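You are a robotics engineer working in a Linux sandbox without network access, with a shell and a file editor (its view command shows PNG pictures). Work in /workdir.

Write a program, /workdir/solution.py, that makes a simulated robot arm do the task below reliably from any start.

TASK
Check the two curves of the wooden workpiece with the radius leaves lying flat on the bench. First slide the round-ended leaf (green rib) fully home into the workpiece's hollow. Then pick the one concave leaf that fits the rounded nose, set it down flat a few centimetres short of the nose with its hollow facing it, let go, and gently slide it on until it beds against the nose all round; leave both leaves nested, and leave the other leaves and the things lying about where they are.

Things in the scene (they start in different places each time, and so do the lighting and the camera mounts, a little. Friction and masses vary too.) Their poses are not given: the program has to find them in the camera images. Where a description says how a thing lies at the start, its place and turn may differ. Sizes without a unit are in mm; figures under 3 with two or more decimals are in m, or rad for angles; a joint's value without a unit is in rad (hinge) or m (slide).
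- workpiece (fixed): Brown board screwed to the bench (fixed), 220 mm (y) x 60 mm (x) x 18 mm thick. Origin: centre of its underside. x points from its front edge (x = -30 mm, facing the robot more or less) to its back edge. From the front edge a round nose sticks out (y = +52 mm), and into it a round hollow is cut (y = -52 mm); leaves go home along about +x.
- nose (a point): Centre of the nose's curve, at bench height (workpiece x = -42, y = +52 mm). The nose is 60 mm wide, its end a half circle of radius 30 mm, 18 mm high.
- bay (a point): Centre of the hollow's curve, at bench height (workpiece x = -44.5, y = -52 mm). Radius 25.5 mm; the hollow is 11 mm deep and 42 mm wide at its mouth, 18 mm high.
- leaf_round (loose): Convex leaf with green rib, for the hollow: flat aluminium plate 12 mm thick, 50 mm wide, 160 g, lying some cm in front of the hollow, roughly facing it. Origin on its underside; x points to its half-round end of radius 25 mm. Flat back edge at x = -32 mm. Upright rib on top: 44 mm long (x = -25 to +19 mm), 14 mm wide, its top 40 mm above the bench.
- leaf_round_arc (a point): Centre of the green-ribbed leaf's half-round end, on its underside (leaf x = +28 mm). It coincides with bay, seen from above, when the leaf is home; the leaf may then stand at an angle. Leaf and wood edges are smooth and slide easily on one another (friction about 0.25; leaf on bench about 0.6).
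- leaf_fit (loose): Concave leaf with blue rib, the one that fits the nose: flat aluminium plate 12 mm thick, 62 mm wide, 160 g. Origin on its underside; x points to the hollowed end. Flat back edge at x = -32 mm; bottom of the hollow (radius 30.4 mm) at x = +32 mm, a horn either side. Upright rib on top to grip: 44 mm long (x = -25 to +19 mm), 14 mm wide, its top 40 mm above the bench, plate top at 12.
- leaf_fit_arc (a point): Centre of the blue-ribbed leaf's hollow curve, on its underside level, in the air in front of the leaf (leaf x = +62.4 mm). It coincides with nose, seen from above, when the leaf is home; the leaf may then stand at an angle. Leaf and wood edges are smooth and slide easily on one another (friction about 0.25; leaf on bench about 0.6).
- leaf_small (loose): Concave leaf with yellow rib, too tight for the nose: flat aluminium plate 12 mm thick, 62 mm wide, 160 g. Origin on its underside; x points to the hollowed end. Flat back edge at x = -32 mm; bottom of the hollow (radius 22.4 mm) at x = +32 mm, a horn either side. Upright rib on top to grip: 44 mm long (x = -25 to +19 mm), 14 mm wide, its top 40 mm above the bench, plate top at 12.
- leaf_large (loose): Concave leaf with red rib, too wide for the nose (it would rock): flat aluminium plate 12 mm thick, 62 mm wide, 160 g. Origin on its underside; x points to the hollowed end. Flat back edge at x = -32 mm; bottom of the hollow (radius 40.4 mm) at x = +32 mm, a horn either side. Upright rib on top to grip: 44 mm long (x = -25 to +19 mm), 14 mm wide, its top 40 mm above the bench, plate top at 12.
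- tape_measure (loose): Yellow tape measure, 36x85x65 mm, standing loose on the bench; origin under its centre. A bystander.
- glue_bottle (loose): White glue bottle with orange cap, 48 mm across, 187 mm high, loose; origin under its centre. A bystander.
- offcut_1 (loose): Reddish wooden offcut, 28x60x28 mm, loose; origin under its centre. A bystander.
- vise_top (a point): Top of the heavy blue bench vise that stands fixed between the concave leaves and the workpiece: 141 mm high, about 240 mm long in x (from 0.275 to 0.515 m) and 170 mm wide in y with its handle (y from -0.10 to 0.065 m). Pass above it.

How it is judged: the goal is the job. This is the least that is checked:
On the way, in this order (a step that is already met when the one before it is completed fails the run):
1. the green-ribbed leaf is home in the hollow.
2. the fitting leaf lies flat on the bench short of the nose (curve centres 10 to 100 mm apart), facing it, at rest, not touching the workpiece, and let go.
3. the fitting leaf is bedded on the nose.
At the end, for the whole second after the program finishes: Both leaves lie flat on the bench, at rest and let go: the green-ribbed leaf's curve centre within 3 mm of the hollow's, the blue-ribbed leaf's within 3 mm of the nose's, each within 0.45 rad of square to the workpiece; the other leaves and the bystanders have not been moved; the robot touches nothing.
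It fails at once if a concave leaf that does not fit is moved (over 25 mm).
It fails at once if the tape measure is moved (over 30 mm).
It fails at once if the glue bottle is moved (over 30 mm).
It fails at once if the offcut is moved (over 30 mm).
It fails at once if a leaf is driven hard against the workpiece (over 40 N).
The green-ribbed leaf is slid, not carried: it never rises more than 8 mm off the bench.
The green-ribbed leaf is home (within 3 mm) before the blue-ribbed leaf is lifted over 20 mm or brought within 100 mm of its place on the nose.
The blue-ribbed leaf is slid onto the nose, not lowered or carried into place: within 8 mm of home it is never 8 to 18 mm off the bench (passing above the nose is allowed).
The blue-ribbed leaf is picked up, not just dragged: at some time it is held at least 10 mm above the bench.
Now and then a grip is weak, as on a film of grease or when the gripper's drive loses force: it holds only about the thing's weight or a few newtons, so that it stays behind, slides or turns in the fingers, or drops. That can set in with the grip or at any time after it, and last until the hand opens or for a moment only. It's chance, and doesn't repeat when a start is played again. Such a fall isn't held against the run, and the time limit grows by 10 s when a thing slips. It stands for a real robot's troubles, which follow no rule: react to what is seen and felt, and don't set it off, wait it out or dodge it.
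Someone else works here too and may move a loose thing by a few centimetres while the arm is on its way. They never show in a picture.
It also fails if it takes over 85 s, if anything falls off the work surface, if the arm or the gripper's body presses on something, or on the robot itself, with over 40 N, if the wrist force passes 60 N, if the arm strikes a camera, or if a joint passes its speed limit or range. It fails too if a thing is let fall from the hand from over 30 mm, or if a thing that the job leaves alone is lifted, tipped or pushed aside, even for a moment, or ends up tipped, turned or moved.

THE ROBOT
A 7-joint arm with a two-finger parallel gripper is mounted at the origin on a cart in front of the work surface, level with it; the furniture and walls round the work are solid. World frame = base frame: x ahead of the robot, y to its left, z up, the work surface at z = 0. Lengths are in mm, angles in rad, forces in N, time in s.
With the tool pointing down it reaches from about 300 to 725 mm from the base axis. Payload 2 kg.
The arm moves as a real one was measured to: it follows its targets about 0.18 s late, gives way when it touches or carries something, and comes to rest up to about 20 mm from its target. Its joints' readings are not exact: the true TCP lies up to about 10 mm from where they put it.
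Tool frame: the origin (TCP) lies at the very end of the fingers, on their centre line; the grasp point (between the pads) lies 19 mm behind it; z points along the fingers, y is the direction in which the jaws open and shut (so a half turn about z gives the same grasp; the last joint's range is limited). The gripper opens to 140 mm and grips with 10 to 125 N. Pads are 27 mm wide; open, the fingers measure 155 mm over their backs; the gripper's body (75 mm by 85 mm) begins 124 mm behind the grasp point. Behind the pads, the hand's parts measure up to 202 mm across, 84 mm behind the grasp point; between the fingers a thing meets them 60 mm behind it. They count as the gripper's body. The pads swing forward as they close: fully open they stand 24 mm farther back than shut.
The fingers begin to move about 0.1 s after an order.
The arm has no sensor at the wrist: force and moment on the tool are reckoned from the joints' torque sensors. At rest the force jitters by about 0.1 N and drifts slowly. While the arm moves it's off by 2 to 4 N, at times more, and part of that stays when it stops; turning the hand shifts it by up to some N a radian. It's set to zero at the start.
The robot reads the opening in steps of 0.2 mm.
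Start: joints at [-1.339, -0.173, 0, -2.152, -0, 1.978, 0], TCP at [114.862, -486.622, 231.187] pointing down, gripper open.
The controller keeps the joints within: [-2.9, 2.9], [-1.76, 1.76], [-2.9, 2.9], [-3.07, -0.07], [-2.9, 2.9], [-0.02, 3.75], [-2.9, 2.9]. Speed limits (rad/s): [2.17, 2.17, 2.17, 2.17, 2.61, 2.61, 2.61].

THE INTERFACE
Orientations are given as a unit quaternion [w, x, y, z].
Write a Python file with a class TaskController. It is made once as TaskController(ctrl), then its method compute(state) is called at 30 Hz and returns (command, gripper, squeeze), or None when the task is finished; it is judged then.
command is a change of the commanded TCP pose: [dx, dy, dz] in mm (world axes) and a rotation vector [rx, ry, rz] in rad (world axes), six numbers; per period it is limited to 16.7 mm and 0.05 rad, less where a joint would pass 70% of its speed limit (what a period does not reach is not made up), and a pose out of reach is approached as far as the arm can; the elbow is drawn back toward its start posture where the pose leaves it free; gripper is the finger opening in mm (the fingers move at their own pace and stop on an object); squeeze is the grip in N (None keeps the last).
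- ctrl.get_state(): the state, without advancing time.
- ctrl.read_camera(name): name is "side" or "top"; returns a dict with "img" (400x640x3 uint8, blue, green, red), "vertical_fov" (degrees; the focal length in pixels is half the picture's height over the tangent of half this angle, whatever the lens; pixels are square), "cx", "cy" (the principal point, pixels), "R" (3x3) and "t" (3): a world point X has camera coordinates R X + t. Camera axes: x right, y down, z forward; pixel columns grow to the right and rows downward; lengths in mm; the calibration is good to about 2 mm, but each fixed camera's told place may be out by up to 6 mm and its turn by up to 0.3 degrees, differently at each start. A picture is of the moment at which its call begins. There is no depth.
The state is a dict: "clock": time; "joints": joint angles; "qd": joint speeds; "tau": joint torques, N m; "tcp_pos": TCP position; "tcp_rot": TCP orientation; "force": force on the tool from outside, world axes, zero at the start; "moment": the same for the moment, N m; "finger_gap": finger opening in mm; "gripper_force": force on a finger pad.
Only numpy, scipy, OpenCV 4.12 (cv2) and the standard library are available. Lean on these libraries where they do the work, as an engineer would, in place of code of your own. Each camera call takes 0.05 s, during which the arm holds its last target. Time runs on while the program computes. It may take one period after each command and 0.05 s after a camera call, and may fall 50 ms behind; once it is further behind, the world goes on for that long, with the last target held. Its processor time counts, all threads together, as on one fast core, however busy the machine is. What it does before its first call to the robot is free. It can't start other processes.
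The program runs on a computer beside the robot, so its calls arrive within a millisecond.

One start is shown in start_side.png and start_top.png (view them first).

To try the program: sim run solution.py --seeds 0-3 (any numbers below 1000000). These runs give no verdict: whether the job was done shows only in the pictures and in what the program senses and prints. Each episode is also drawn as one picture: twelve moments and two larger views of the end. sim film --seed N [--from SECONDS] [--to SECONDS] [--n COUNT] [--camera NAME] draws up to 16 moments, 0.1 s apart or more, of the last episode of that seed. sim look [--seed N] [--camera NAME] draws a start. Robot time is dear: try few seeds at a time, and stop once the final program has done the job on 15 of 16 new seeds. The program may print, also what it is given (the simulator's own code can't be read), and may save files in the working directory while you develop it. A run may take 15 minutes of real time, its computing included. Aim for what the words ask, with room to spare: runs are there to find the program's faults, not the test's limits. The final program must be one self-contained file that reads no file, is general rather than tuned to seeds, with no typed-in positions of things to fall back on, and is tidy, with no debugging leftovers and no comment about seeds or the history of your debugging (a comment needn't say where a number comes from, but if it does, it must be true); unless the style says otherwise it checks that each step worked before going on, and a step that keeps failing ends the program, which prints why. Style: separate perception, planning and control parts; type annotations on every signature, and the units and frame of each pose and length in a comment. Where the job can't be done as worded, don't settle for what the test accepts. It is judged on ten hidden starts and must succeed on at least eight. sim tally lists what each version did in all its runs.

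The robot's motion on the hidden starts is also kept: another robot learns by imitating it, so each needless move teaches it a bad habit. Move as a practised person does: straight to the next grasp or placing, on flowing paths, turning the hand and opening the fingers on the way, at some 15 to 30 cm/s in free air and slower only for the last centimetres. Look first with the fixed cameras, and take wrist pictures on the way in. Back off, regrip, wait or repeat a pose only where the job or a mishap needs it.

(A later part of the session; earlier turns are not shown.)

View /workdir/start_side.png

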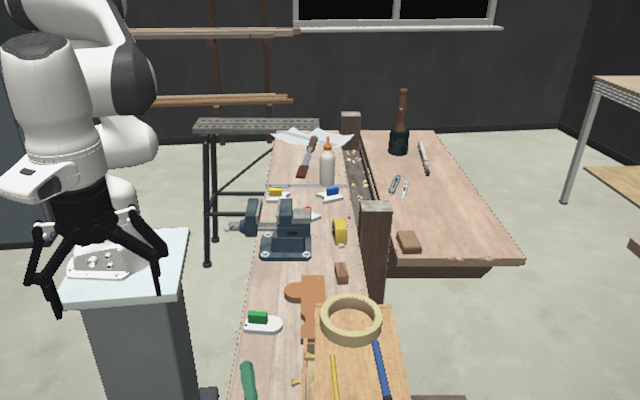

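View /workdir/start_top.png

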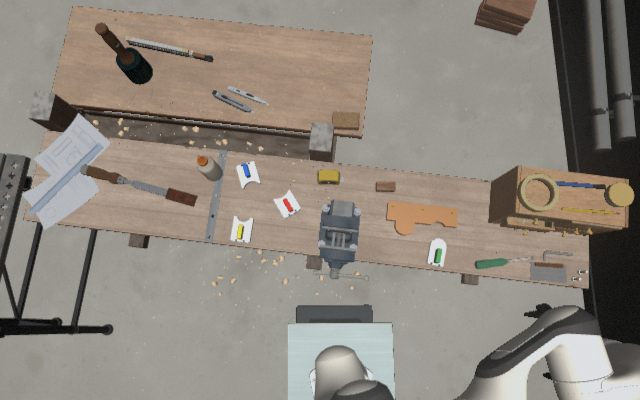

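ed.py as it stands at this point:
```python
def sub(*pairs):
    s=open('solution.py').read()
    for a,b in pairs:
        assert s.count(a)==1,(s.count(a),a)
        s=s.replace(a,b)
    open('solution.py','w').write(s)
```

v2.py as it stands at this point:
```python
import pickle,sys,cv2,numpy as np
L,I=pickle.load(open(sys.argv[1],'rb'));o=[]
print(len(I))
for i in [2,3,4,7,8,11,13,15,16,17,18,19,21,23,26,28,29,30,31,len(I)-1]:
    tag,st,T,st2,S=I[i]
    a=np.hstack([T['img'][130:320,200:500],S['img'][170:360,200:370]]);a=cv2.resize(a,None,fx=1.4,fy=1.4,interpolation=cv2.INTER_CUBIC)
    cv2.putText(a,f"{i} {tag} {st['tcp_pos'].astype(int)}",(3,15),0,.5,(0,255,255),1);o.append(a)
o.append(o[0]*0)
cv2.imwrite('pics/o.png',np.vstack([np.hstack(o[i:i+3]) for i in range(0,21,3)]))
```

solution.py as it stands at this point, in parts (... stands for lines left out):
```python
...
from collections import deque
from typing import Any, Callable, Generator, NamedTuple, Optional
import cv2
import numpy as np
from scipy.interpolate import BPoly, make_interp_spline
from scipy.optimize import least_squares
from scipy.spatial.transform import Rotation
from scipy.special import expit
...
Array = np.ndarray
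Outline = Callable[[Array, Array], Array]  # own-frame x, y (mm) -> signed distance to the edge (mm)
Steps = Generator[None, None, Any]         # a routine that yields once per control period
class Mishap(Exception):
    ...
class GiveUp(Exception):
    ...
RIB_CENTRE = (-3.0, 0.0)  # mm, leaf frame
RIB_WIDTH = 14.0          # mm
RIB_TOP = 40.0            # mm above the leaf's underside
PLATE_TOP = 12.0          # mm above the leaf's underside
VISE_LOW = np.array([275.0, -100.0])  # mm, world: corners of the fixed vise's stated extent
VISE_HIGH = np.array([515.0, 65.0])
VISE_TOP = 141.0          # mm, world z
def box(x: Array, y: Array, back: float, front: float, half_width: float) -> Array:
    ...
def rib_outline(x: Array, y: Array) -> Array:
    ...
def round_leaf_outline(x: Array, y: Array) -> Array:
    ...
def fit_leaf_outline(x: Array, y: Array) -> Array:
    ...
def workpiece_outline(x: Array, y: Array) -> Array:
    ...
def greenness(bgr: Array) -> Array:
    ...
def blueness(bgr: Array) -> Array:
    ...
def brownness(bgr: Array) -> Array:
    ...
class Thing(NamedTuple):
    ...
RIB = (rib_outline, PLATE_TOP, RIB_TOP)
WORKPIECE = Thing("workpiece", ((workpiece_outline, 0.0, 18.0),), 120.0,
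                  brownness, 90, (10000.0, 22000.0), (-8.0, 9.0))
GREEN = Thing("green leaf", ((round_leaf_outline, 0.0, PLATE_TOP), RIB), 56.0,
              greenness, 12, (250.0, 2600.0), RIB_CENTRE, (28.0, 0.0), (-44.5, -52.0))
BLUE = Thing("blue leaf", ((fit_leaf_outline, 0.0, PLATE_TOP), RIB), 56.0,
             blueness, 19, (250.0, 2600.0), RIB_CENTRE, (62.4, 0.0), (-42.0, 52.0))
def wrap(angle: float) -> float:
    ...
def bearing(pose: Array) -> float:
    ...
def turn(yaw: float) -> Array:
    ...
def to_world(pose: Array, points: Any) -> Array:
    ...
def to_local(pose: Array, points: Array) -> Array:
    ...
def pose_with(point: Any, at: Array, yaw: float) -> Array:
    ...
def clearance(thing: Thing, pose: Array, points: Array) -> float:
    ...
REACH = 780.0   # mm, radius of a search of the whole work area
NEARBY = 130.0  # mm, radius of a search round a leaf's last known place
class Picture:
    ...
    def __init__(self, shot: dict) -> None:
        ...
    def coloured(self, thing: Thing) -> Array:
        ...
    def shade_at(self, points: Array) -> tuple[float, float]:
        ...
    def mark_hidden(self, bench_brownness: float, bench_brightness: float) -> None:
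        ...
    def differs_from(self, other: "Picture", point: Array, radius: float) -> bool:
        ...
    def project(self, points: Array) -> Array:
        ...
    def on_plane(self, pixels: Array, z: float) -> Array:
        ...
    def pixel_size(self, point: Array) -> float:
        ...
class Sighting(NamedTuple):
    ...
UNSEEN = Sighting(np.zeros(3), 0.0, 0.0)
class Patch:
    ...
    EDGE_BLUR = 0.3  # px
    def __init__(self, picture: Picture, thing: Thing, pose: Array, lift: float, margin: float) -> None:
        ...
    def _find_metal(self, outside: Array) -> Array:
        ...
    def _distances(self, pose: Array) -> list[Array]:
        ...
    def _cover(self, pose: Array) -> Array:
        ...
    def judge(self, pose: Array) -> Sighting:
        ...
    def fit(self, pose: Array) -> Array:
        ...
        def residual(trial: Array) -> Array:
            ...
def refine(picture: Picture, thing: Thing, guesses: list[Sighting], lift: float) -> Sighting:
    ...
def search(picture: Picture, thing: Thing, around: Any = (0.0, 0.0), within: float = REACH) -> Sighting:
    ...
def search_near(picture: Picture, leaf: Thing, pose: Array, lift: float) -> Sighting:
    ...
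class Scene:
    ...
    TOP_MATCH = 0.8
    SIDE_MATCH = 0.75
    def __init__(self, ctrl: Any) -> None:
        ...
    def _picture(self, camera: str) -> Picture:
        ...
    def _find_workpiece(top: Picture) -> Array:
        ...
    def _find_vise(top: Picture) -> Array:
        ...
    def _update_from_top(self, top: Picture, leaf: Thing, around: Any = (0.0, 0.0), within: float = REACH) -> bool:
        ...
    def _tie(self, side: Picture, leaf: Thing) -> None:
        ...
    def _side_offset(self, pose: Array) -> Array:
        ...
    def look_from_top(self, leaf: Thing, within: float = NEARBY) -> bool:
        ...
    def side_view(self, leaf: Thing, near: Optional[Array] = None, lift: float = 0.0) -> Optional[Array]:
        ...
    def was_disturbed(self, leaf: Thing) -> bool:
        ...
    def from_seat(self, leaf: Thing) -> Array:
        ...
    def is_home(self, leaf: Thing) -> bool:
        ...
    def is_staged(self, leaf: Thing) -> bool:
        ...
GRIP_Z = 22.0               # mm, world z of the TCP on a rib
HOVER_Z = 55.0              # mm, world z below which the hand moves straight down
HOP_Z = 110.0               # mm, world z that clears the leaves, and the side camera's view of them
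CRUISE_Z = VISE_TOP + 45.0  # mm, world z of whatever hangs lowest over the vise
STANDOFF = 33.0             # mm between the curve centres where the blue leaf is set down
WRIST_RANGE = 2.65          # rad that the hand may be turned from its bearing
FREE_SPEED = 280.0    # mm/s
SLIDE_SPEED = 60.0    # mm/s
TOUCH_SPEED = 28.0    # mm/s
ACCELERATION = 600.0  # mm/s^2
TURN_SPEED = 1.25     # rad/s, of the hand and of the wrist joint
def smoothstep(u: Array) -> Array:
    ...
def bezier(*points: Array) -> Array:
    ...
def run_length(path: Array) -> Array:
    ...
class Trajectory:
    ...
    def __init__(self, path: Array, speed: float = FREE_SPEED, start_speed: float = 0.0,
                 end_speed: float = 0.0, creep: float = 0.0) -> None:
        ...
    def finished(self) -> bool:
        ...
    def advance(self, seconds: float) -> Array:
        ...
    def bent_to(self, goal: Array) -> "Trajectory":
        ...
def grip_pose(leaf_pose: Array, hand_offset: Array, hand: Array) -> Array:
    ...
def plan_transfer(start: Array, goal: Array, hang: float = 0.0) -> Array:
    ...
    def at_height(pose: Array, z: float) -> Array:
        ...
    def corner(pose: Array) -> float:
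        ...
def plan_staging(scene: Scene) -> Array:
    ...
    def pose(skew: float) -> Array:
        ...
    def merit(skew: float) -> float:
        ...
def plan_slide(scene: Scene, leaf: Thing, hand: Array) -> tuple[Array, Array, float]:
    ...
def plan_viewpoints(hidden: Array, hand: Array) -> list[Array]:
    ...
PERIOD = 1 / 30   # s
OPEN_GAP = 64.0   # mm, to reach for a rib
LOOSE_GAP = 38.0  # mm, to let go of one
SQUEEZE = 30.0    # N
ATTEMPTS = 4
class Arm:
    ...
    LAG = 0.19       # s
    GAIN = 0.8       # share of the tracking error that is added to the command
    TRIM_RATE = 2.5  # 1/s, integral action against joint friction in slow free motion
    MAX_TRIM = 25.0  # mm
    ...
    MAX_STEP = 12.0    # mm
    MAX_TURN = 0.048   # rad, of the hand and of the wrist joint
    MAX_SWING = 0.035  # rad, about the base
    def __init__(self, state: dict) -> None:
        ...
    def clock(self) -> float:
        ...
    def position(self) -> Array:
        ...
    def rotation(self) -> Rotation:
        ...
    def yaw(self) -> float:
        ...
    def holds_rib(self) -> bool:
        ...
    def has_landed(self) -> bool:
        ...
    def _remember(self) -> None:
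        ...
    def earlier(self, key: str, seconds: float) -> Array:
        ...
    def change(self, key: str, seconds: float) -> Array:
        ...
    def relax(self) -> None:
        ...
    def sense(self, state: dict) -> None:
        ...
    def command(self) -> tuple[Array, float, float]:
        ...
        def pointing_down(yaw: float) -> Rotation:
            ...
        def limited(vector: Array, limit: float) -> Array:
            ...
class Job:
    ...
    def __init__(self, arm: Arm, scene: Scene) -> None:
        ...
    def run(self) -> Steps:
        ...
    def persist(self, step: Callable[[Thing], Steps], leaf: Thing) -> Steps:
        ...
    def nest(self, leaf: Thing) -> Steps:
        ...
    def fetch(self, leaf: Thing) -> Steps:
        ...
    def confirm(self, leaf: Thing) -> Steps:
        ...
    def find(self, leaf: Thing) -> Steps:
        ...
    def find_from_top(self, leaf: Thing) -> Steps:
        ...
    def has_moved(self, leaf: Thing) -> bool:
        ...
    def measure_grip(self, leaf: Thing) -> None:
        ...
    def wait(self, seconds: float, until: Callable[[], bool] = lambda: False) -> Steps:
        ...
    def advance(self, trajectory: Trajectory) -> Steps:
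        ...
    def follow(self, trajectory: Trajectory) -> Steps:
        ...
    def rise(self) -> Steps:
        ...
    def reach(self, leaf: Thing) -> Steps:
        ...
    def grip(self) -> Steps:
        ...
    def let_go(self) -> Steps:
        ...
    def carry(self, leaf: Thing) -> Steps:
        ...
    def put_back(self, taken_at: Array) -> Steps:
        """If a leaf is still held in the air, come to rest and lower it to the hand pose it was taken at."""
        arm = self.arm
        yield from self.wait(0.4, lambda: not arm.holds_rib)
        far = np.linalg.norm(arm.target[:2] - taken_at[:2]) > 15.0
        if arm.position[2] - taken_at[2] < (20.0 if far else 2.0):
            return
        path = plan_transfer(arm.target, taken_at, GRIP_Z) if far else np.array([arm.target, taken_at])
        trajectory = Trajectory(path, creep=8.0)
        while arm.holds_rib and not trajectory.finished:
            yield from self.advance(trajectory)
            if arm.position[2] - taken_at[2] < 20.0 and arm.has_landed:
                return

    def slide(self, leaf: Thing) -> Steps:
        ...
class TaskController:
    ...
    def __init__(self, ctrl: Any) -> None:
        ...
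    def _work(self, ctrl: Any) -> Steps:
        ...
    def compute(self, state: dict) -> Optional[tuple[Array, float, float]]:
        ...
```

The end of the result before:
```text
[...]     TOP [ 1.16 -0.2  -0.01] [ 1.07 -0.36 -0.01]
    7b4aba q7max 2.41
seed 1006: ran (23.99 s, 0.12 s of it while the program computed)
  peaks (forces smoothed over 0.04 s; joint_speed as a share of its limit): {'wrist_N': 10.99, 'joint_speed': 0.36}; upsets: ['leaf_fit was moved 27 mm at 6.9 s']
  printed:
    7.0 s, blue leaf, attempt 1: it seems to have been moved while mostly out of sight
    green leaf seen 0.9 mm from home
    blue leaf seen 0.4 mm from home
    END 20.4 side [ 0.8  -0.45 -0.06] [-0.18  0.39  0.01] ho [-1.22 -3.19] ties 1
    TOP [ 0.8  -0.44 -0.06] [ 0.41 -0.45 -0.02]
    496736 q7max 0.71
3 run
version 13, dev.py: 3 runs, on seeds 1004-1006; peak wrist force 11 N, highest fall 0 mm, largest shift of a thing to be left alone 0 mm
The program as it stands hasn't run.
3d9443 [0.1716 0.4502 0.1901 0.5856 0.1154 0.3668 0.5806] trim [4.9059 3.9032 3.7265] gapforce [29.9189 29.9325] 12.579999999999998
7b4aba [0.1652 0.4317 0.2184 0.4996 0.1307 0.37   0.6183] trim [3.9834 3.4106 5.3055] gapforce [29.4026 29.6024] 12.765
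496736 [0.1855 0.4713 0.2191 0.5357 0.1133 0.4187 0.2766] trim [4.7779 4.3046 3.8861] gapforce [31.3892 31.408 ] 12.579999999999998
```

```bash
cd /workdir; awk 'length>120{print FNR": long"}' solution.py; wc -l solution.py; sed -n '/^# Perception/,/^class Job/p' solution.py | cut -c1-125 | head -c 29000; python3 - <<'E'
import ast
for n in ast.walk(ast.parse(open('solution.py').read())):
    if isinstance(n,ast.FunctionDef) and (n.returns is None or any(a.annotation is None and a.arg!='self' for a in n.args.args)): print('unannotated',n.name)
E
```

```text
1037 solution.py
# Perception
# ----------------------------------------------------------------------------

REACH = 780.0   # mm, radius of a search of the whole work area
NEARBY = 130.0  # mm, radius of a search round a leaf's last known place


class Picture:
    """One calibrated camera picture."""

    def __init__(self, shot: dict) -> None:
        self.bgr = shot["img"]
        self.tints = {tint: tint(self.bgr) for tint in (greenness, blueness, brownness)}
        self.rotation = np.asarray(shot["R"], float)                # world to camera
        self.eye = -self.rotation.T @ np.asarray(shot["t"], float)  # mm, world
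        self.focal = self.bgr.shape[0] / 2 / np.tan(np.radians(shot["vertical_fov"]) / 2)  # px
        self.centre = np.array([shot["cx"], shot["cy"]])            # px
        self.hidden = np.zeros(self.bgr.shape[:2], bool)

    def coloured(self, thing: Thing) -> Array:
        """Mask of the pixels that have the thing's colour."""
        return self.tints[thing.tint] >= thing.least_tint

    def shade_at(self, points: Array) -> tuple[float, float]:
        """Typical brownness and brightness at world points (mm)."""
        columns, rows = np.clip(self.project(points), 0, np.subtract(self.bgr.shape[1::-1], 1)).astype(int).T
        return np.median(self.tints[brownness][rows, columns]), np.median(self.bgr[rows, columns].max(1))

    def mark_hidden(self, bench_brownness: float, bench_brightness: float) -> None:
        """Mark what may hide a leaf: broad dark things (fingers, vise) and wood browner than the bench."""
        blue, green, red = cv2.split(self.bgr)
        dark = cv2.max(cv2.max(blue, green), red) < 0.64 * bench_brightness
        dark &= ~self.coloured(GREEN) & ~self.coloured(BLUE)
        broad = cv2.morphologyEx(cv2.medianBlur(dark.view(np.uint8), 3), cv2.MORPH_OPEN, np.ones((7, 5), np.uint8))
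        wood = self.tints[brownness] > bench_brownness + 22
        self.hidden = cv2.dilate(broad | wood, np.ones((3, 3), np.uint8)) > 0

    def differs_from(self, other: "Picture", point: Array, radius: float) -> bool:
        """Whether anything but the hand has changed within radius (mm) of a world point (mm)."""
        hand = cv2.morphologyEx((self.hidden ^ other.hidden).view(np.uint8), cv2.MORPH_OPEN, np.ones((3, 3), np.uint8))
        region = np.zeros_like(hand)
        reach = radius / self.pixel_size(point)  # px
        cv2.ellipse(region, (tuple(self.project(point)), (2.0 * reach, 1.2 * reach), 0.0), 1, cv2.FILLED)
        watched = region > cv2.dilate(hand, np.ones((9, 9), np.uint8))
        return bool(np.sum(cv2.absdiff(self.bgr, other.bgr)[watched].max(1) > 20) >= 8)

    def project(self, points: Array) -> Array:
        """Pixels (column, row) of world points (mm)."""
        local = (points - self.eye) @ self.rotation.T
        return self.focal * local[..., :2] / local[..., 2:] + self.centre

    def on_plane(self, pixels: Array, z: float) -> Array:
        """World xy (mm) where the pixels' rays pass the height z (mm)."""
        rays = (pixels - self.centre) / self.focal @ self.rotation[:2] + self.rotation[2]
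        return self.eye[:2] + rays[..., :2] * (z - self.eye[2]) / rays[..., 2:]

    def pixel_size(self, point: Array) -> float:
        """Width (mm) of a pixel at a world point (mm)."""
        return float((point - self.eye) @ self.rotation[2] / self.focal)


class Sighting(NamedTuple):
    pose: Array     # planar pose, world
    match: float    # share of the unhidden pixels that look as the model says
    visible: float  # share of the thing that is not hidden


UNSEEN = Sighting(np.zeros(3), 0.0, 0.0)


class Patch:
    """The pixels round a thing, to which its solid model is fitted."""

    EDGE_BLUR = 0.3  # px

    def __init__(self, picture: Picture, thing: Thing, pose: Array, lift: float, margin: float) -> None:
        """Take the pixels within margin (mm) of the thing at a planar pose, lift mm above the bench."""
        self.thing = thing
        middle = np.append(pose[:2], lift + thing.prisms[0][2])  # mm, world
        size = picture.pixel_size(middle)
        self.blur = self.EDGE_BLUR * size       # mm
        reach = (thing.radius + margin) / size  # px
        low, high = (np.clip(picture.project(middle) + r, 0, picture.bgr.shape[1::-1]).astype(int)
                     for r in (-reach, reach))
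        pixels = np.mgrid[low[0]:high[0], low[1]:high[1]].reshape(2, -1).T
        # Each pixel's ray at several heights of each prism: world xy, mm.
        self.cuts = [np.linspace(picture.on_plane(pixels, lift + bottom), picture.on_plane(pixels, lift + top),
                                 2 + int((top - bottom) / 7.0)) for _, bottom, top in thing.prisms]
        distance = np.vstack(self._distances(pose)).min(0)
        near = distance < margin
        self.cuts = [cut[:, near] for cut in self.cuts]
        columns, rows = pixels[near].T
        self.bgr = picture.bgr[rows, columns].astype(float)
        self.coloured = picture.coloured(thing)[rows, columns]
        self.unhidden = ~picture.hidden[rows, columns]
        self.metal = self._find_metal(distance[near] > 3.0)

    def _find_metal(self, outside: Array) -> Array:
        """Mask of the pixels clearly whiter than the bench, which fills most of those outside the thing."""
        whiteness = self.bgr @ [1.0, 0.0, -0.4]
        plain = self.unhidden & ~self.coloured
        if not np.any(plain & outside):
            return np.zeros_like(plain)
        bench, plate = np.median(whiteness[plain & outside]), np.percentile(whiteness[plain], 95)
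        return plain & (whiteness > bench + max((plate - bench) / 2, 8.0))

    def _distances(self, pose: Array) -> list[Array]:
        """Signed distances (mm) of the rays from each prism, per height and pixel."""
        local = [to_local(pose, cut) for cut in self.cuts]
        return [prism[0](p[..., 0], p[..., 1]) for prism, p in zip(self.thing.prisms, local)]

    def _cover(self, pose: Array) -> Array:
        """Share of each pixel taken by the background, then by each prism's wall and top."""
        layers = [np.ones(len(self.bgr))]
        for distance in self._distances(pose):
            whole, top = expit(-distance.min(0) / self.blur), expit(-distance[-1] / self.blur)
            layers = [layer * (1 - whole) for layer in layers] + [whole - top, top]
        return np.stack(layers, 1)

    def judge(self, pose: Array) -> Sighting:
        """How well the pixels' colours bear out a planar pose."""
        cover = self._cover(pose)
        faces = [(cover[:, -2:].sum(1) > 0.8, self.coloured)]
        if RIB in self.thing.prisms:
            faces.append((cover[:, 2] > 0.8, self.metal))
        body, outside = cover[:, 0] < 0.5, cover[:, 0] > 0.9
        hits = sum(np.sum(face & seen & self.unhidden) for face, seen in faces)
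        misses = sum(np.sum(np.where(seen, outside, face) & self.unhidden) for face, seen in faces)
        return Sighting(pose, hits / max(hits + misses, 1), np.sum(body & self.unhidden) / max(body.sum(), 1))

    def fit(self, pose: Array) -> Array:
        """Planar pose at which the model, with the best colour on each face, matches the pixels."""
        seen = self.bgr[self.unhidden]

        def residual(trial: Array) -> Array:
            cover = self._cover(trial)[self.unhidden]
            colours = np.linalg.solve(cover.T @ cover + 0.01 * np.eye(cover.shape[1]), cover.T @ seen)
            return (cover @ colours - seen).ravel()

        if len(seen) == 0:
            return pose
        return least_squares(residual, pose, x_scale=[1.0, 1.0, 0.03], loss="soft_l1", f_scale=12.0,
                             ftol=1e-3, max_nfev=10).x


def refine(picture: Picture, thing: Thing, guesses: list[Sighting], lift: float) -> Sighting:
    """Fit the thing, lift mm above the bench, starting from the best of the guesses."""
    best = max(guesses, key=lambda guess: guess.match, default=UNSEEN)
    if best.match < 0.25:
        return UNSEEN
    for margin in (14.0, 8.0):  # mm
        patch = Patch(picture, thing, best.pose, lift, margin)
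        best = patch.judge(patch.fit(best.pose))
    return best


def search(picture: Picture, thing: Thing, around: Any = (0.0, 0.0), within: float = REACH) -> Sighting:
    """Find a thing lying within some mm of a world xy, at any turn, from the blobs of its colour."""
    _, bottom, top = thing.prisms[-1]
    height = 0.4 * bottom + 0.6 * top  # mm
    _, _, stats, centres = cv2.connectedComponentsWithStats(picture.coloured(thing).view(np.uint8))
    guesses = []
    for blob in 1 + np.flatnonzero(stats[1:, cv2.CC_STAT_AREA] >= 15):
        at = picture.on_plane(centres[blob], height)  # mm, world
        area = stats[blob, cv2.CC_STAT_AREA] * picture.pixel_size(np.append(at, height)) ** 2
        if thing.colour_area[0] < area < thing.colour_area[1] and np.hypot(*(at - around)) < within:
            patch = Patch(picture, thing, pose_with(thing.colour_centre, at, 0.0), 0.0, 0.6 * thing.radius)
            guesses += [patch.judge(pose_with(thing.colour_centre, at, yaw))
                        for yaw in np.linspace(-np.pi, np.pi, 20, endpoint=False)]
    return refine(picture, thing, guesses, 0.0)


def search_near(picture: Picture, leaf: Thing, pose: Array, lift: float) -> Sighting:
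    """Find a leaf, perhaps half hidden by the fingers, near a planar pose and lift mm above the bench."""
    patch = Patch(picture, leaf, pose, lift, 30.0)
    shifts = np.mgrid[-24:25:8, -16:17:8].reshape(2, -1).T  # mm, leaf frame
    return refine(picture, leaf, [patch.judge(np.append(at, pose[2])) for at in to_world(pose, shifts)], lift)


class Scene:
    """Where the things are, as planar world poses in the top camera's calibration.

    The arm hides from the top camera whatever it works on. The side camera then
    takes over, tied to the top one by the leaves that both have seen.
    """

    TOP_MATCH = 0.8
    SIDE_MATCH = 0.75

    def __init__(self, ctrl: Any) -> None:
        self.ctrl = ctrl
        self.ties: list[tuple[Array, Array]] = []  # the same planar pose from the top and from the side
        self.leaves: dict[Thing, Array] = {}       # planar poses, world
        top, side = Picture(ctrl.read_camera("top")), Picture(ctrl.read_camera("side"))
        self.workpiece = self._find_workpiece(top)
        in_front = to_world(self.workpiece, np.mgrid[-140:-79:6, -20:100:6].reshape(2, -1).T)  # mm, world
        bench = np.column_stack([in_front, np.zeros(len(in_front))])
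        self.bench_shade = {"top": top.shade_at(bench), "side": side.shade_at(bench)}
        top.mark_hidden(*self.bench_shade["top"])
        side.mark_hidden(*self.bench_shade["side"])
        self.vise = self._find_vise(top)  # world xy (mm) of the points that it covers
        for leaf in (GREEN, BLUE):
            if not self._update_from_top(top, leaf):
                raise GiveUp(f"the {leaf.name} is not to be seen")
            self._tie(side, leaf)
        # Per leaf, a planar pose and a side picture taken while it lay there.
        self.references = {leaf: (pose, side) for leaf, pose in self.leaves.items()}
        self.last_side = side

    def _picture(self, camera: str) -> Picture:
        picture = Picture(self.ctrl.read_camera(camera))
        picture.mark_hidden(*self.bench_shade[camera])
        return picture

    @staticmethod
    def _find_workpiece(top: Picture) -> Array:
        """Its wood is browner than the bench, by an amount that depends on the light and the lens."""
        best = UNSEEN
        for least_tint in (90, 102, 80, 114, 72, 64, 126):
            best = max(best, search(top, WORKPIECE._replace(least_tint=least_tint)), key=lambda seen: seen.match)
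            if best.match > 0.9:
                break
        if best.match < 0.6:
            raise GiveUp("the workpiece is not to be seen")
        return best.pose

    @staticmethod
    def _find_vise(top: Picture) -> Array:
        """Its body is the broad dark patch within its stated extent that is not brown."""
        body = cv2.medianBlur((top.hidden & (top.tints[brownness] < 25)).view(np.uint8), 5)
        points = top.on_plane(np.argwhere(body)[:, ::-1], PLATE_TOP)
        return points[np.all((points > VISE_LOW) & (points < VISE_HIGH), 1)]

    def _update_from_top(self, top: Picture, leaf: Thing, around: Any = (0.0, 0.0), within: float = REACH) -> bool:
        for least_tint in (leaf.least_tint, leaf.least_tint // 3):  # a hazy lens fades the rib
            seen = search(top, leaf._replace(least_tint=least_tint), around, within)
            if seen.match > self.TOP_MATCH and seen.visible > 0.7:
                self.leaves[leaf] = seen.pose
                return True
        return False

    def _tie(self, side: Picture, leaf: Thing) -> None:
        seen = search_near(side, leaf, self.leaves[leaf], 0.0)
        if seen.match > self.SIDE_MATCH and seen.visible > 0.6:
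            self.ties.append((self.leaves[leaf], seen.pose))

    def _side_offset(self, pose: Array) -> Array:
        """What the side camera adds to a planar pose there, interpolated along its line of sight."""
        if not self.ties:
            return np.zeros(3)
        top, side = np.array(sorted(self.ties, key=lambda tie: tie[0][1])).transpose(1, 0, 2)
        return np.array([np.interp(pose[1], top[:, 1], offsets) for offsets in (side - top).T])

    def look_from_top(self, leaf: Thing, within: float = NEARBY) -> bool:
        """Update a leaf's pose, within some mm of the last; False if it is hidden or does not lie flat."""
        return self._update_from_top(self._picture("top"), leaf, self.leaves[leaf][:2], within)

    def side_view(self, leaf: Thing, near: Optional[Array] = None, lift: float = 0.0) -> Optional[Array]:
        """Planar pose of a leaf lying free, or of one in the fingers near a pose and lift mm up."""
        side = self.last_side = self._picture("side")
        if near is None:
            seen, least_visible = search(side, leaf, self.leaves[leaf][:2], NEARBY), 0.4
        else:
            seen, least_visible = search_near(side, leaf, near + self._side_offset(near), lift), 0.3
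        if seen.match > self.SIDE_MATCH and seen.visible > least_visible:
            return seen.pose - self._side_offset(seen.pose)
        return None

    def was_disturbed(self, leaf: Thing) -> bool:
        """Whether the last side picture shows a change round a leaf that is too hidden to be measured."""
        pose = self.leaves[leaf]
        earlier_pose, earlier = self.references[leaf]
        outdated = np.linalg.norm(pose[:2] - earlier_pose[:2]) > 3.0
        changed = not outdated and self.last_side.differs_from(earlier, np.append(pose[:2], RIB_TOP / 2), 80.0)
        if outdated or changed:
            self.references[leaf] = (pose, self.last_side)
        return changed

    def from_seat(self, leaf: Thing) -> Array:
        """The leaf's curve centre from its seat (mm) and its turn from square (rad), workpiece frame."""
        pose = self.leaves[leaf]
        offset = to_local(self.workpiece, to_world(pose, leaf.arc)) - leaf.seat
        return np.append(offset, wrap(pose[2] - self.workpiece[2]))

    def is_home(self, leaf: Thing) -> bool:
        """Depth is what tells: the curves let a leaf go fully in only when it is centred."""
        x, y, skew = self.from_seat(leaf)
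        return bool(x > -1.0 and np.hypot(x, y) < 3.0 and abs(skew) < 0.35)

    def is_staged(self, leaf: Thing) -> bool:
        """Whether the leaf lies a few centimetres short of its seat, facing it."""
        x, y, skew = self.from_seat(leaf)
        return bool(-70.0 < x < -16.0 and abs(y) < min(30.0, -0.8 * x) and abs(skew) < 0.35)


# ----------------------------------------------------------------------------
# Planning
# ----------------------------------------------------------------------------

GRIP_Z = 22.0               # mm, world z of the TCP on a rib
HOVER_Z = 55.0              # mm, world z below which the hand moves straight down
HOP_Z = 110.0               # mm, world z that clears the leaves, and the side camera's view of them
CRUISE_Z = VISE_TOP + 45.0  # mm, world z of whatever hangs lowest over the vise
STANDOFF = 33.0             # mm between the curve centres where the blue leaf is set down
WRIST_RANGE = 2.65          # rad that the hand may be turned from its bearing

FREE_SPEED = 280.0    # mm/s
SLIDE_SPEED = 60.0    # mm/s
TOUCH_SPEED = 28.0    # mm/s
ACCELERATION = 600.0  # mm/s^2
TURN_SPEED = 1.25     # rad/s, of the hand and of the wrist joint


def smoothstep(u: Array) -> Array:
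    """Ease from 0 to 1 as u goes from 0 to 1."""
    u = np.clip(u, 0.0, 1.0)
    return u * u * (3 - 2 * u)


def bezier(*points: Array) -> Array:
    """Points along the Bezier curve with these control points."""
    return BPoly(np.array(points)[:, None], [0.0, 1.0])(np.linspace(0.0, 1.0, 60))


def run_length(path: Array) -> Array:
    """Distance (mm) from the start to each point of a path, strictly increasing."""
    return np.append(0.0, np.cumsum(np.linalg.norm(np.diff(path[:, :3], axis=0), axis=1) + 1e-6))


class Trajectory:
    """A path of hand poses, timed within the speed, acceleration and turning limits."""

    def __init__(self, path: Array, speed: float = FREE_SPEED, start_speed: float = 0.0,
                 end_speed: float = 0.0, creep: float = 0.0) -> None:
        """Speeds are in mm/s; the last creep mm are covered at TOUCH_SPEED."""
        self.limits = (speed, end_speed, creep)
        length = run_length(path)
        along, step = np.linspace(0.0, length[-1], max(int(length[-1] / 3.0), 12), retstep=True)  # mm
        self.path = make_interp_spline(length, path, k=1)(along)
        slope = np.gradient(self.path, step, axis=0)
        curvature = np.linalg.norm(np.gradient(slope[:, :3], step, axis=0), axis=1)  # 1/mm
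        swing = np.gradient(np.arctan2(self.path[:, 1], self.path[:, 0]), step)  # rad/mm, about the base
        turning = np.maximum(np.abs(slope[:, 3]), np.abs(slope[:, 3] - swing))   # rad/mm
        to_go = along[-1] - along  # mm
        cap = np.min([np.full(len(along), speed),
                      np.sqrt(ACCELERATION / (curvature + 1e-9)),
                      TURN_SPEED / (turning + 1e-9),
                      TOUCH_SPEED + 3.2 * np.maximum(to_go - creep, 0.0)], 0)
        cap[[0, -1]] = start_speed, end_speed
        ramp = 2 * ACCELERATION * np.abs(along[:, None] - along)
        self.speeds = np.sqrt(np.min(cap ** 2 + ramp, 1))
        self.times = np.append(0.0, np.cumsum(2 * step / (self.speeds[1:] + self.speeds[:-1])))
        self.time = 0.0  # s covered so far

    @property
    def finished(self) -> bool:
        return self.time >= self.times[-1]

    def advance(self, seconds: float) -> Array:
        """The hand pose that much later."""
        self.time += seconds
        return np.array([np.interp(self.time, self.times, axis) for axis in self.path.T])

    def bent_to(self, goal: Array) -> "Trajectory":
        """The rest of the way, bent to end at another hand pose before the last descent."""
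        rest = np.vstack([self.advance(0.0), self.path[:-1][self.times[:-1] > self.time], self.path[-1]])
        length = run_length(rest)
        share = smoothstep(length / max(length[-1] - (HOVER_Z - goal[2]), 0.3 * length[-1]))
        speed, end_speed, creep = self.limits
        return Trajectory(rest + share[:, None] * (goal - rest[-1]), speed,
                          np.interp(self.time, self.times, self.speeds), end_speed, creep)


def grip_pose(leaf_pose: Array, hand_offset: Array, hand: Array) -> Array:
    """Hand pose on a leaf's rib, coming from another. Any turn that the wrist lacks, the jaws give the leaf."""
    at = to_world(leaf_pose, RIB_CENTRE) + hand_offset  # mm, world
    lean = 0.04 * (hand[3] - bearing(hand))  # rad: settles a tie for the way the wrist is already turned
    wrist = np.clip(wrap(leaf_pose[2] - bearing(at) - lean) + lean, -WRIST_RANGE, WRIST_RANGE)
    return np.array([*at, GRIP_Z, bearing(at) + wrist])


def plan_transfer(start: Array, goal: Array, hang: float = 0.0) -> Array:
    """An arch between two hand poses, above the vise if need be; a load hangs hang mm below the TCP."""
    def at_height(pose: Array, z: float) -> Array:
        return np.array([pose[0], pose[1], z])

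    def corner(pose: Array) -> float:
        """Horizontal length (mm) over which the arch may be rounded and still clear the vise."""
        room = max(VISE_LOW[1] - pose[1], pose[1] - VISE_HIGH[1]) - BLUE.radius
        return min(max(2.0 * room, 45.0), span / 2)

    hover = at_height(goal, max(goal[2], HOVER_Z))  # mm, world
    span = np.linalg.norm(goal[:2] - start[:2])  # mm
    low_y, high_y = sorted((start[1], goal[1]))
    if span > 60.0 and low_y < VISE_HIGH[1] and high_y > VISE_LOW[1]:
        ahead = np.append(goal[:2] - start[:2], 0.0) / span
        up, over = at_height(start, CRUISE_Z + hang), at_height(goal, CRUISE_Z + hang)
        arch = np.vstack([bezier(start[:3], up, up + ahead * corner(start)),
                          bezier(over - ahead * corner(goal), over, hover)])
        turning_z = VISE_TOP
    else:
        height = max(hover[2], min(HOVER_Z + span, HOP_Z) + hang)
        arch = bezier(start[:3], at_height(start, max(start[2], height)), at_height(goal, height), hover)
        turning_z = HOVER_Z + hang + 15.0
    points = np.vstack([arch, goal[:3]])
    length = run_length(points)
    along = np.linspace(0.0, length[-1], 600)
    # The hand turns only once it is above the things on the bench.
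    rise, descent = (np.clip(turning_z - pose[2], 0.0, 0.35 * length[-1]) for pose in (start, goal))
    progress = np.clip((along - rise) / (length[-1] - rise - descent), 0.0, 1.0)
    turned = np.cumsum(np.minimum(np.minimum(progress, 1 - progress), 0.12))
    yaw = start[3] + (goal[3] - start[3]) * turned / turned[-1]
    return np.column_stack([make_interp_spline(length, points, k=1)(along), yaw])


def plan_staging(scene: Scene) -> Array:
    """Planar pose for the blue leaf, short of the nose and facing it, clear of vise and green leaf."""
    nose = to_world(scene.workpiece, BLUE.seat)  # mm, world
    green_edge = to_world(scene.leaves[GREEN], np.linspace((-32.0, 25.0), (28.0, 25.0), 7))  # mm, world

    def pose(skew: float) -> Array:
        return pose_with((BLUE.arc[0] + STANDOFF, 0.0), nose, scene.workpiece[2] + skew)

    def merit(skew: float) -> float:
        """Room (mm) beside the leaf, the tall vise needing more of it, less a little for being askew."""
        room = min(clearance(BLUE, pose(skew), scene.vise) - 10.0, clearance(BLUE, pose(skew), green_edge), 25.0)
        return room - 10.0 * abs(skew)

    return pose(max(np.linspace(-0.22, 0.22, 23), key=merit))


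def plan_slide(scene: Scene, leaf: Thing, hand: Array) -> tuple[Array, Array, float]:
    """Plan sliding a leaf, held at a hand pose, to just short of its seat.

    Returns the hand poses, the world xy direction in which to push on, and the mm then left.
    """
    x, y, skew = scene.from_seat(leaf)
    askew = abs(y) > 5.0  # too far to the side for the curves to guide the leaf in
    left = 12.0 if askew else float(np.clip(-x - 1.0, 0.0, 10.0))  # mm short of the seat
    line_up = max((left - x) / 2, left + 8.0 * askew)  # mm short of the seat
    offsets = bezier(np.array([x, y]), np.array([-line_up, 0.0]), np.array([-left, 0.0]))  # mm, workpiece frame
    turns = (np.clip(skew, -0.08, 0.08) - skew) * smoothstep(np.linspace(0.0, 1.0, len(offsets)))
    pose = scene.leaves[leaf]
    arc_to_hand = hand[:2] - to_world(pose, leaf.arc)  # mm, world axes
    path = [[*(arc + turn(angle) @ arc_to_hand), hand[2], hand[3] + angle]
            for arc, angle in zip(to_world(scene.workpiece, offsets + leaf.seat), turns)]
    return np.array(path), turn(scene.workpiece[2])[:, 0], left


def plan_viewpoints(hidden: Array, hand: Array) -> list[Array]:
    """Hand poses, the better first, that leave the top camera a view of a world position (mm)."""
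    inward = -1.0 if hidden[1] > 0 else 1.0
    spots = [470.0 * turn(bearing(hidden) + swing * inward)[:, 0] for swing in (0.62, 0.95)]
    return [np.array([*spot, CRUISE_Z, hand[3] + bearing(spot) - bearing(hand)]) for spot in spots]


# ----------------------------------------------------------------------------
# Control
# ----------------------------------------------------------------------------

PERIOD = 1 / 30   # s
OPEN_GAP = 64.0   # mm, to reach for a rib
LOOSE_GAP = 38.0  # mm, to let go of one
SQUEEZE = 30.0    # N
ATTEMPTS = 4


class Arm:
    """Makes the soft, late arm follow a wanted hand pose, and keeps what it lately felt."""

    LAG = 0.19       # s
    GAIN = 0.8       # share of the tracking error that is added to the command
    TRIM_RATE = 2.5  # 1/s, integral action against joint friction in slow free motion
    MAX_TRIM = 25.0  # mm
    # Per period. The robot cuts short a step that is too fast, which would falsify the commanded pose kept here.
    MAX_STEP = 12.0    # mm
    MAX_TURN = 0.048   # rad, of the hand and of the wrist joint
    MAX_SWING = 0.035  # rad, about the base

    def __init__(self, state: dict) -> None:
        self.state = state
        self.elapsed = PERIOD  # s by which a trajectory is to advance in this period
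        self.backlog = 0.0     # periods' worth of motion that the step limits have held back
        self.commanded_position, self.commanded_rotation = self.position, self.rotation  # world
        self.target = np.append(self.position, self.yaw)  # hand pose
        self.trim = np.zeros(3)  # mm, world axes
        self.in_contact = False
        self.gap = OPEN_GAP      # mm, commanded
        self.raw_forces: deque[Array] = deque(maxlen=3)  # N, world axes
        self.history: deque[dict] = deque(maxlen=20)
        self._remember()

    @property
    def clock(self) -> float:
        return self.state["clock"]

    @property
    def position(self) -> Array:
        """TCP, mm, world."""
        return np.array(self.state["tcp_pos"], float)

    @property
    def rotation(self) -> Rotation:
        return Rotation.from_quat(self.state["tcp_rot"], scalar_first=True)

    @property
    def yaw(self) -> float:
        """Direction (rad, world) of the tool's x axis."""
        return bearing(self.rotation.apply([1.0, 0.0, 0.0]))

    @property
    def holds_rib(self) -> bool:
        return abs(self.state["finger_gap"] - RIB_WIDTH) < 4.0

    @property
    def has_landed(self) -> bool:
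        """Whether something has just stopped the hand on its way down."""
        return self.change("tcp_pos", 0.07)[2] > -0.07 * TOUCH_SPEED / 2 and self.change("force", 0.4)[2] > 4.0

    def _remember(self) -> None:
        self.history.append({**self.state, "target": self.target.copy()})

    def earlier(self, key: str, seconds: float) -> Array:
        """An entry of the state, or the target, as it was that long ago."""
        times = [record["clock"] for record in self.history]
        values = np.array([record[key] for record in self.history])
        return np.array([np.interp(self.clock - seconds, times, axis) for axis in values.T])

    def change(self, key: str, seconds: float) -> Array:
        """How much an entry of the state has changed over the last seconds."""
        return self.state[key] - self.earlier(key, seconds)

    def relax(self) -> None:
        """Stop pressing: want the hand where it is."""
        self.target = np.append(self.position, self.target[3])
        for record in self.history:
            record["target"] = self.target.copy()

    def sense(self, state: dict) -> None:
        """Take in a new state, with single spikes filtered out of its force."""
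        self.elapsed = float(np.clip(state["clock"] - self.clock, PERIOD, 2 * PERIOD)) / max(self.backlog, 1.0)
        self.raw_forces.append(state["force"])
        self.state = {**state, "force": np.median(self.raw_forces, 0)}

    def command(self) -> tuple[Array, float, float]:
        """This period's pose change (mm, rad; world axes), finger opening (mm) and squeeze (N)."""
        def pointing_down(yaw: float) -> Rotation:
            return Rotation.from_euler("xz", [np.pi, yaw])

        def limited(vector: Array, limit: float) -> Array:
            return vector * limit / max(np.linalg.norm(vector), limit)

        self._remember()
        due = self.earlier("target", self.LAG)  # the hand pose that should be reached by now
        error = due[:3] - self.position
        if not self.in_contact:
            slow = np.linalg.norm(self.target[:3] - due[:3]) < 150.0 * self.LAG
            drift = limited(error, 5.0) * [1.0, 1.0, 0.5] if slow else -0.5 * self.trim
            self.trim = limited(self.trim + self.TRIM_RATE * PERIOD * drift, self.MAX_TRIM)
        tilt = limited((pointing_down(due[3]) * self.rotation.inv()).as_rotvec(), 0.1)
        position = self.target[:3] + self.trim + self.GAIN * limited(error, 20.0)
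```

```bash
cd /workdir; python3 - <<'E'
from ed import sub
sub(('self.workpiece = self._find_workpiece(top)\n','self.workpiece = self._find_workpiece(top)  # planar pose, world\n'),
('size = picture.pixel_size(middle)\n','size = picture.pixel_size(middle)       # mm\n'),
('''        length = run_length(path)
''','''        length = run_length(path)  # mm
'''),('length = run_length(rest)\n','length = run_length(rest)  # mm\n'),
('length = run_length(points)\n','length = run_length(points)  # mm\n'),
('turning_z = VISE_TOP\n','turning_z = VISE_TOP  # mm, world\n'),
('''np.linalg.norm(arm.target[:2] - taken_at[:2]) > 15.0
''','''np.linalg.norm(arm.target[:2] - taken_at[:2]) > 15.0  # mm
'''))
E
sim run solution.py --seeds 2000-2007 | grep -v drawn; sim tally | tail -1
```

```text
seed 2000: ran (25.47 s, 0.12 s of it while the program computed)
  peaks (forces smoothed over 0.04 s; joint_speed as a share of its limit): {'wrist_N': 11.27, 'joint_speed': 0.46}; upsets: ['leaf_fit was moved 18 mm at 12.7 s']
  printed:
    4.6 s, green leaf, attempt 1: the fingers slid along the rib
    12.8 s: the blue leaf has been moved
    green leaf seen 0.7 mm from home
    blue leaf seen 1.1 mm from home
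seed 2001: ran (18.8 s, 0.1 s of it while the program computed)
  peaks (forces smoothed over 0.04 s; joint_speed as a share of its limit): {'wrist_N': 10.78, 'joint_speed': 0.32}
  printed:
    green leaf seen 0.8 mm from home
    blue leaf seen 1.1 mm from home
seed 2002: ran (18.07 s, 0.1 s of it while the program computed)
  peaks (forces smoothed over 0.04 s; joint_speed as a share of its limit): {'wrist_N': 11.68, 'joint_speed': 0.33}
  printed:
    green leaf seen 1.0 mm from home
    blue leaf seen 0.9 mm from home
seed 2003: ran (21.57 s, 0.11 s of it while the program computed)
  peaks (forces smoothed over 0.04 s; joint_speed as a share of its limit): {'wrist_N': 10.84, 'joint_speed': 0.43}
  printed:
    green leaf seen 0.7 mm from home
    blue leaf seen 1.3 mm from home
seed 2004: ran (20.86 s, 0.11 s of it while the program computed)
  peaks (forces smoothed over 0.04 s; joint_speed as a share of its limit): {'wrist_N': 10.59, 'joint_speed': 0.29}; upsets: ['leaf_fit was moved 35 mm at 7.4 s']
  printed:
    7.6 s: the blue leaf has been moved
    green leaf seen 0.6 mm from home
    blue leaf seen 0.7 mm from home
seed 2005: ran (23.97 s, 0.11 s of it while the program computed)
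  peaks (forces smoothed over 0.04 s; joint_speed as a share of its limit): {'wrist_N': 11.17, 'joint_speed': 0.42}; upsets: ['leaf_fit was moved 27 mm at 8.5 s']
  printed:
    8.6 s, blue leaf, attempt 1: it seems to have been moved while mostly out of sight
    green leaf seen 1.0 mm from home
    blue leaf seen 1.5 mm from home
seed 2006: ran (19.6 s, 0.1 s of it while the program computed)
  peaks (forces smoothed over 0.04 s; joint_speed as a share of its limit): {'wrist_N': 11.47, 'joint_speed': 0.34}; upsets: ['leaf_fit was moved 24 mm at 7.9 s']
  printed:
    8.0 s: the blue leaf has been moved
    green leaf seen 0.9 mm from home
    blue leaf seen 0.9 mm from home
seed 2007: ran (20.72 s, 0.09 s of it while the program computed)
  peaks (forces smoothed over 0.04 s; joint_speed as a share of its limit): {'wrist_N': 11.39, 'joint_speed': 0.45}; upsets: ['leaf_fit was moved 34 mm at 8.0 s']
  printed:
    8.2 s: the blue leaf has been moved
    green leaf seen 1.1 mm from home
    blue leaf seen 0.7 mm from home
8 run
version 14, solution.py as it stands: 8 runs, on seeds 2000-2007; peak wrist force 12 N, highest fall 0 mm, largest shift of a thing to be left alone 0 mm
```

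```bash
cd /workdir; sim run solution.py --seeds 2008-2015 | grep -v drawn; sim tally | tail -1; python3 - <<'E'
import cv2,glob,numpy as np
o=[]
for s in range(2000,2016):
    im=cv2.imread(glob.glob(f'pics/film_*_{s}.png')[0]);a=cv2.resize(im[950:1090,810:960],None,fx=3,fy=3,interpolation=cv2.INTER_CUBIC);cv2.putText(a,str(s),(3,20),0,.7,(0,255,255),2);o.append(a)
cv2.imwrite('pics/o.png',np.vstack([np.hstack(o[i:i+4]) for i in range(0,16,4)]))
E
```

View /workdir/pics/o.png

```text
seed 2008: ran (19.48 s, 0.1 s of it while the program computed)
  peaks (forces smoothed over 0.04 s; joint_speed as a share of its limit): {'wrist_N': 11.52, 'joint_speed': 0.45}
  printed:
    green leaf seen 1.2 mm from home
    blue leaf seen 0.8 mm from home
seed 2009: ran (19.84 s, 0.12 s of it while the program computed)
  peaks (forces smoothed over 0.04 s; joint_speed as a share of its limit): {'wrist_N': 9.57, 'joint_speed': 0.57}; upsets: ['leaf_fit was moved 31 mm at 7.5 s']
  printed:
    7.8 s: the blue leaf has been moved
    green leaf seen 1.3 mm from home
    blue leaf seen 0.8 mm from home
seed 2010: ran (18.59 s, 0.21 s of it while the program computed)
  peaks (forces smoothed over 0.04 s; joint_speed as a share of its limit): {'wrist_N': 11.41, 'joint_speed': 0.36}
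  printed:
    green leaf seen 1.6 mm from home
    blue leaf seen 0.5 mm from home
seed 2011: ran (18.91 s, 0.11 s of it while the program computed)
  peaks (forces smoothed over 0.04 s; joint_speed as a share of its limit): {'wrist_N': 12.31, 'joint_speed': 0.36}; upsets: ['leaf_fit was moved 30 mm at 7.6 s']
  printed:
    7.6 s: the blue leaf has been moved
    green leaf seen 1.7 mm from home
    blue leaf seen 1.3 mm from home
seed 2012: ran (24.8 s, 0.22 s of it while the program computed)
  peaks (forces smoothed over 0.04 s; joint_speed as a share of its limit): {'wrist_N': 11.09, 'joint_speed': 0.45}
  printed:
    11.1 s, blue leaf, attempt 1: the grip went weak as it was lifted
    green leaf seen 0.8 mm from home
    blue leaf seen 1.0 mm from home
seed 2013: ran (20.79 s, 0.17 s of it while the program computed)
  peaks (forces smoothed over 0.04 s; joint_speed as a share of its limit): {'wrist_N': 10.45, 'joint_speed': 0.32}; upsets: ['leaf_fit was moved 24 mm at 7.4 s']
  printed:
    7.4 s: the blue leaf has been moved
    green leaf seen 0.7 mm from home
    blue leaf seen 1.6 mm from home
seed 2014: ran (18.72 s, 0.09 s of it while the program computed)
  peaks (forces smoothed over 0.04 s; joint_speed as a share of its limit): {'wrist_N': 12.21, 'joint_speed': 0.33}; upsets: ['leaf_fit was moved 28 mm at 7.5 s']
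  printed:
    7.5 s: the blue leaf has been moved
    green leaf seen 1.0 mm from home
    blue leaf seen 1.3 mm from home
seed 2015: ran (19.24 s, 0.12 s of it while the program computed)
  peaks (forces smoothed over 0.04 s; joint_speed as a share of its limit): {'wrist_N': 11.12, 'joint_speed': 0.36}; upsets: ['leaf_fit was moved 31 mm at 7.7 s']
  printed:
    8.0 s: the blue leaf has been moved
    green leaf seen 0.8 mm from home
    blue leaf seen 0.6 mm from home
8 run
version 14, solution.py as it stands: 16 runs, on seeds 2000-2015; peak wrist force 12 N, highest fall 0 mm, largest shift of a thing to be left alone 0 mm
```

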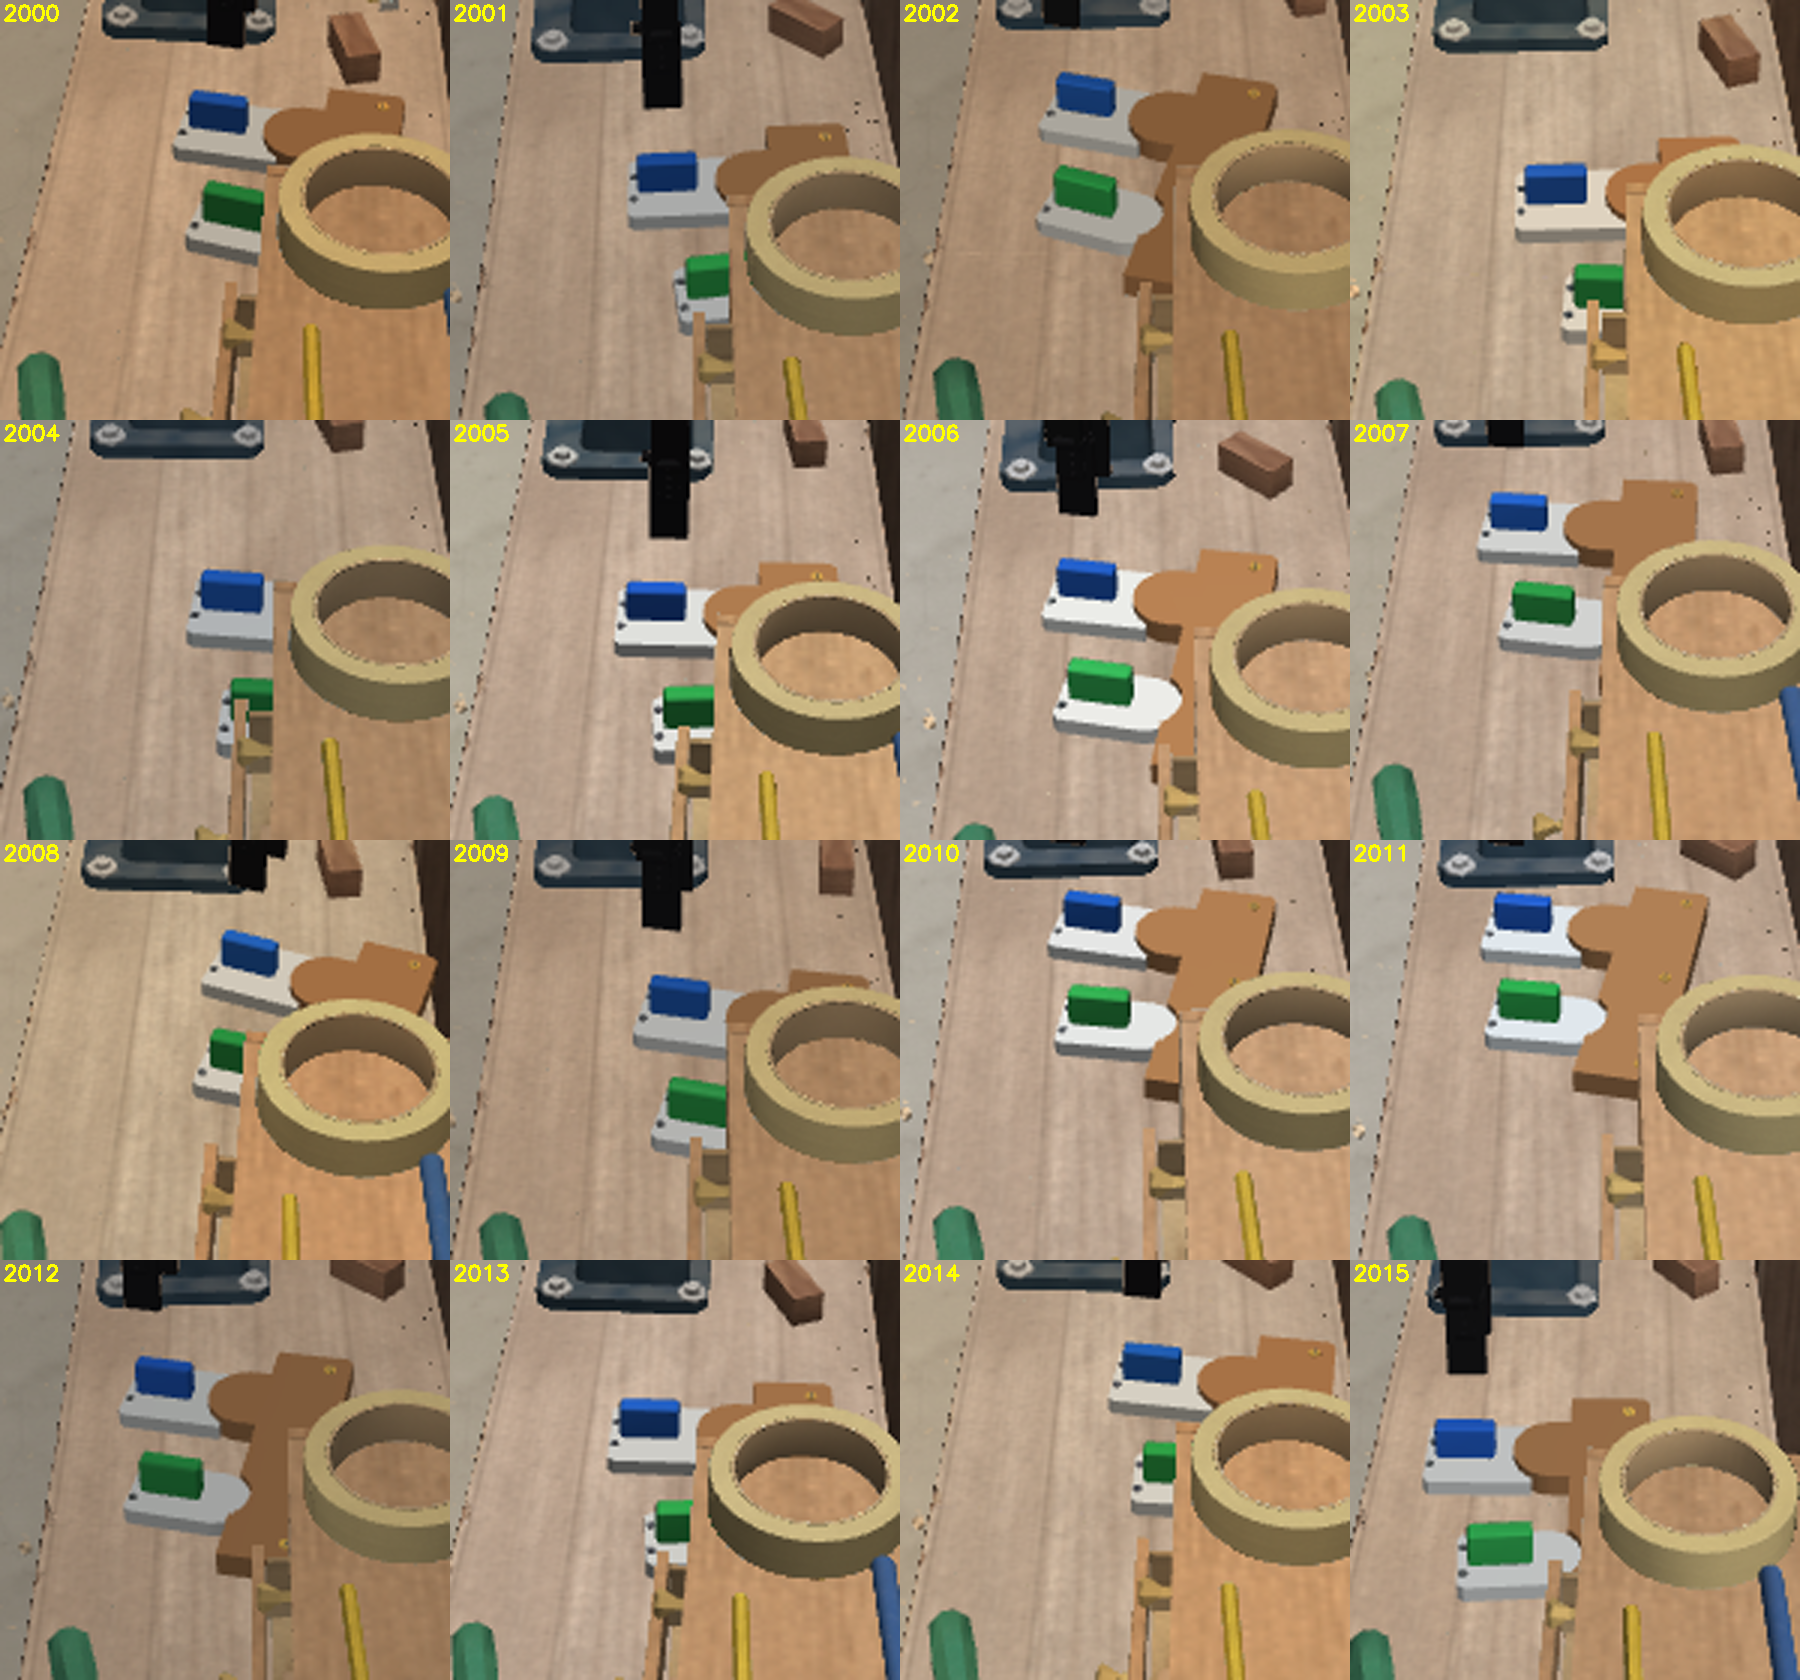

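```bash
cd /workdir; rm -rf data __pycache__ dev.py devtail.py inj.py injtail.py e1.py p1.py ed.py grab.py id.py id2.py jl.py l1.py l2.py t[1-9].py v.py v2.py v3.py o.txt; ls; sim tally | tail -1
```

```text
pics
solution.py
start_side.png
start_top.png
version 14, solution.py as it stands: 16 runs, on seeds 2000-2015; peak wrist force 12 N, highest fall 0 mm, largest shift of a thing to be left alone 0 mm
```

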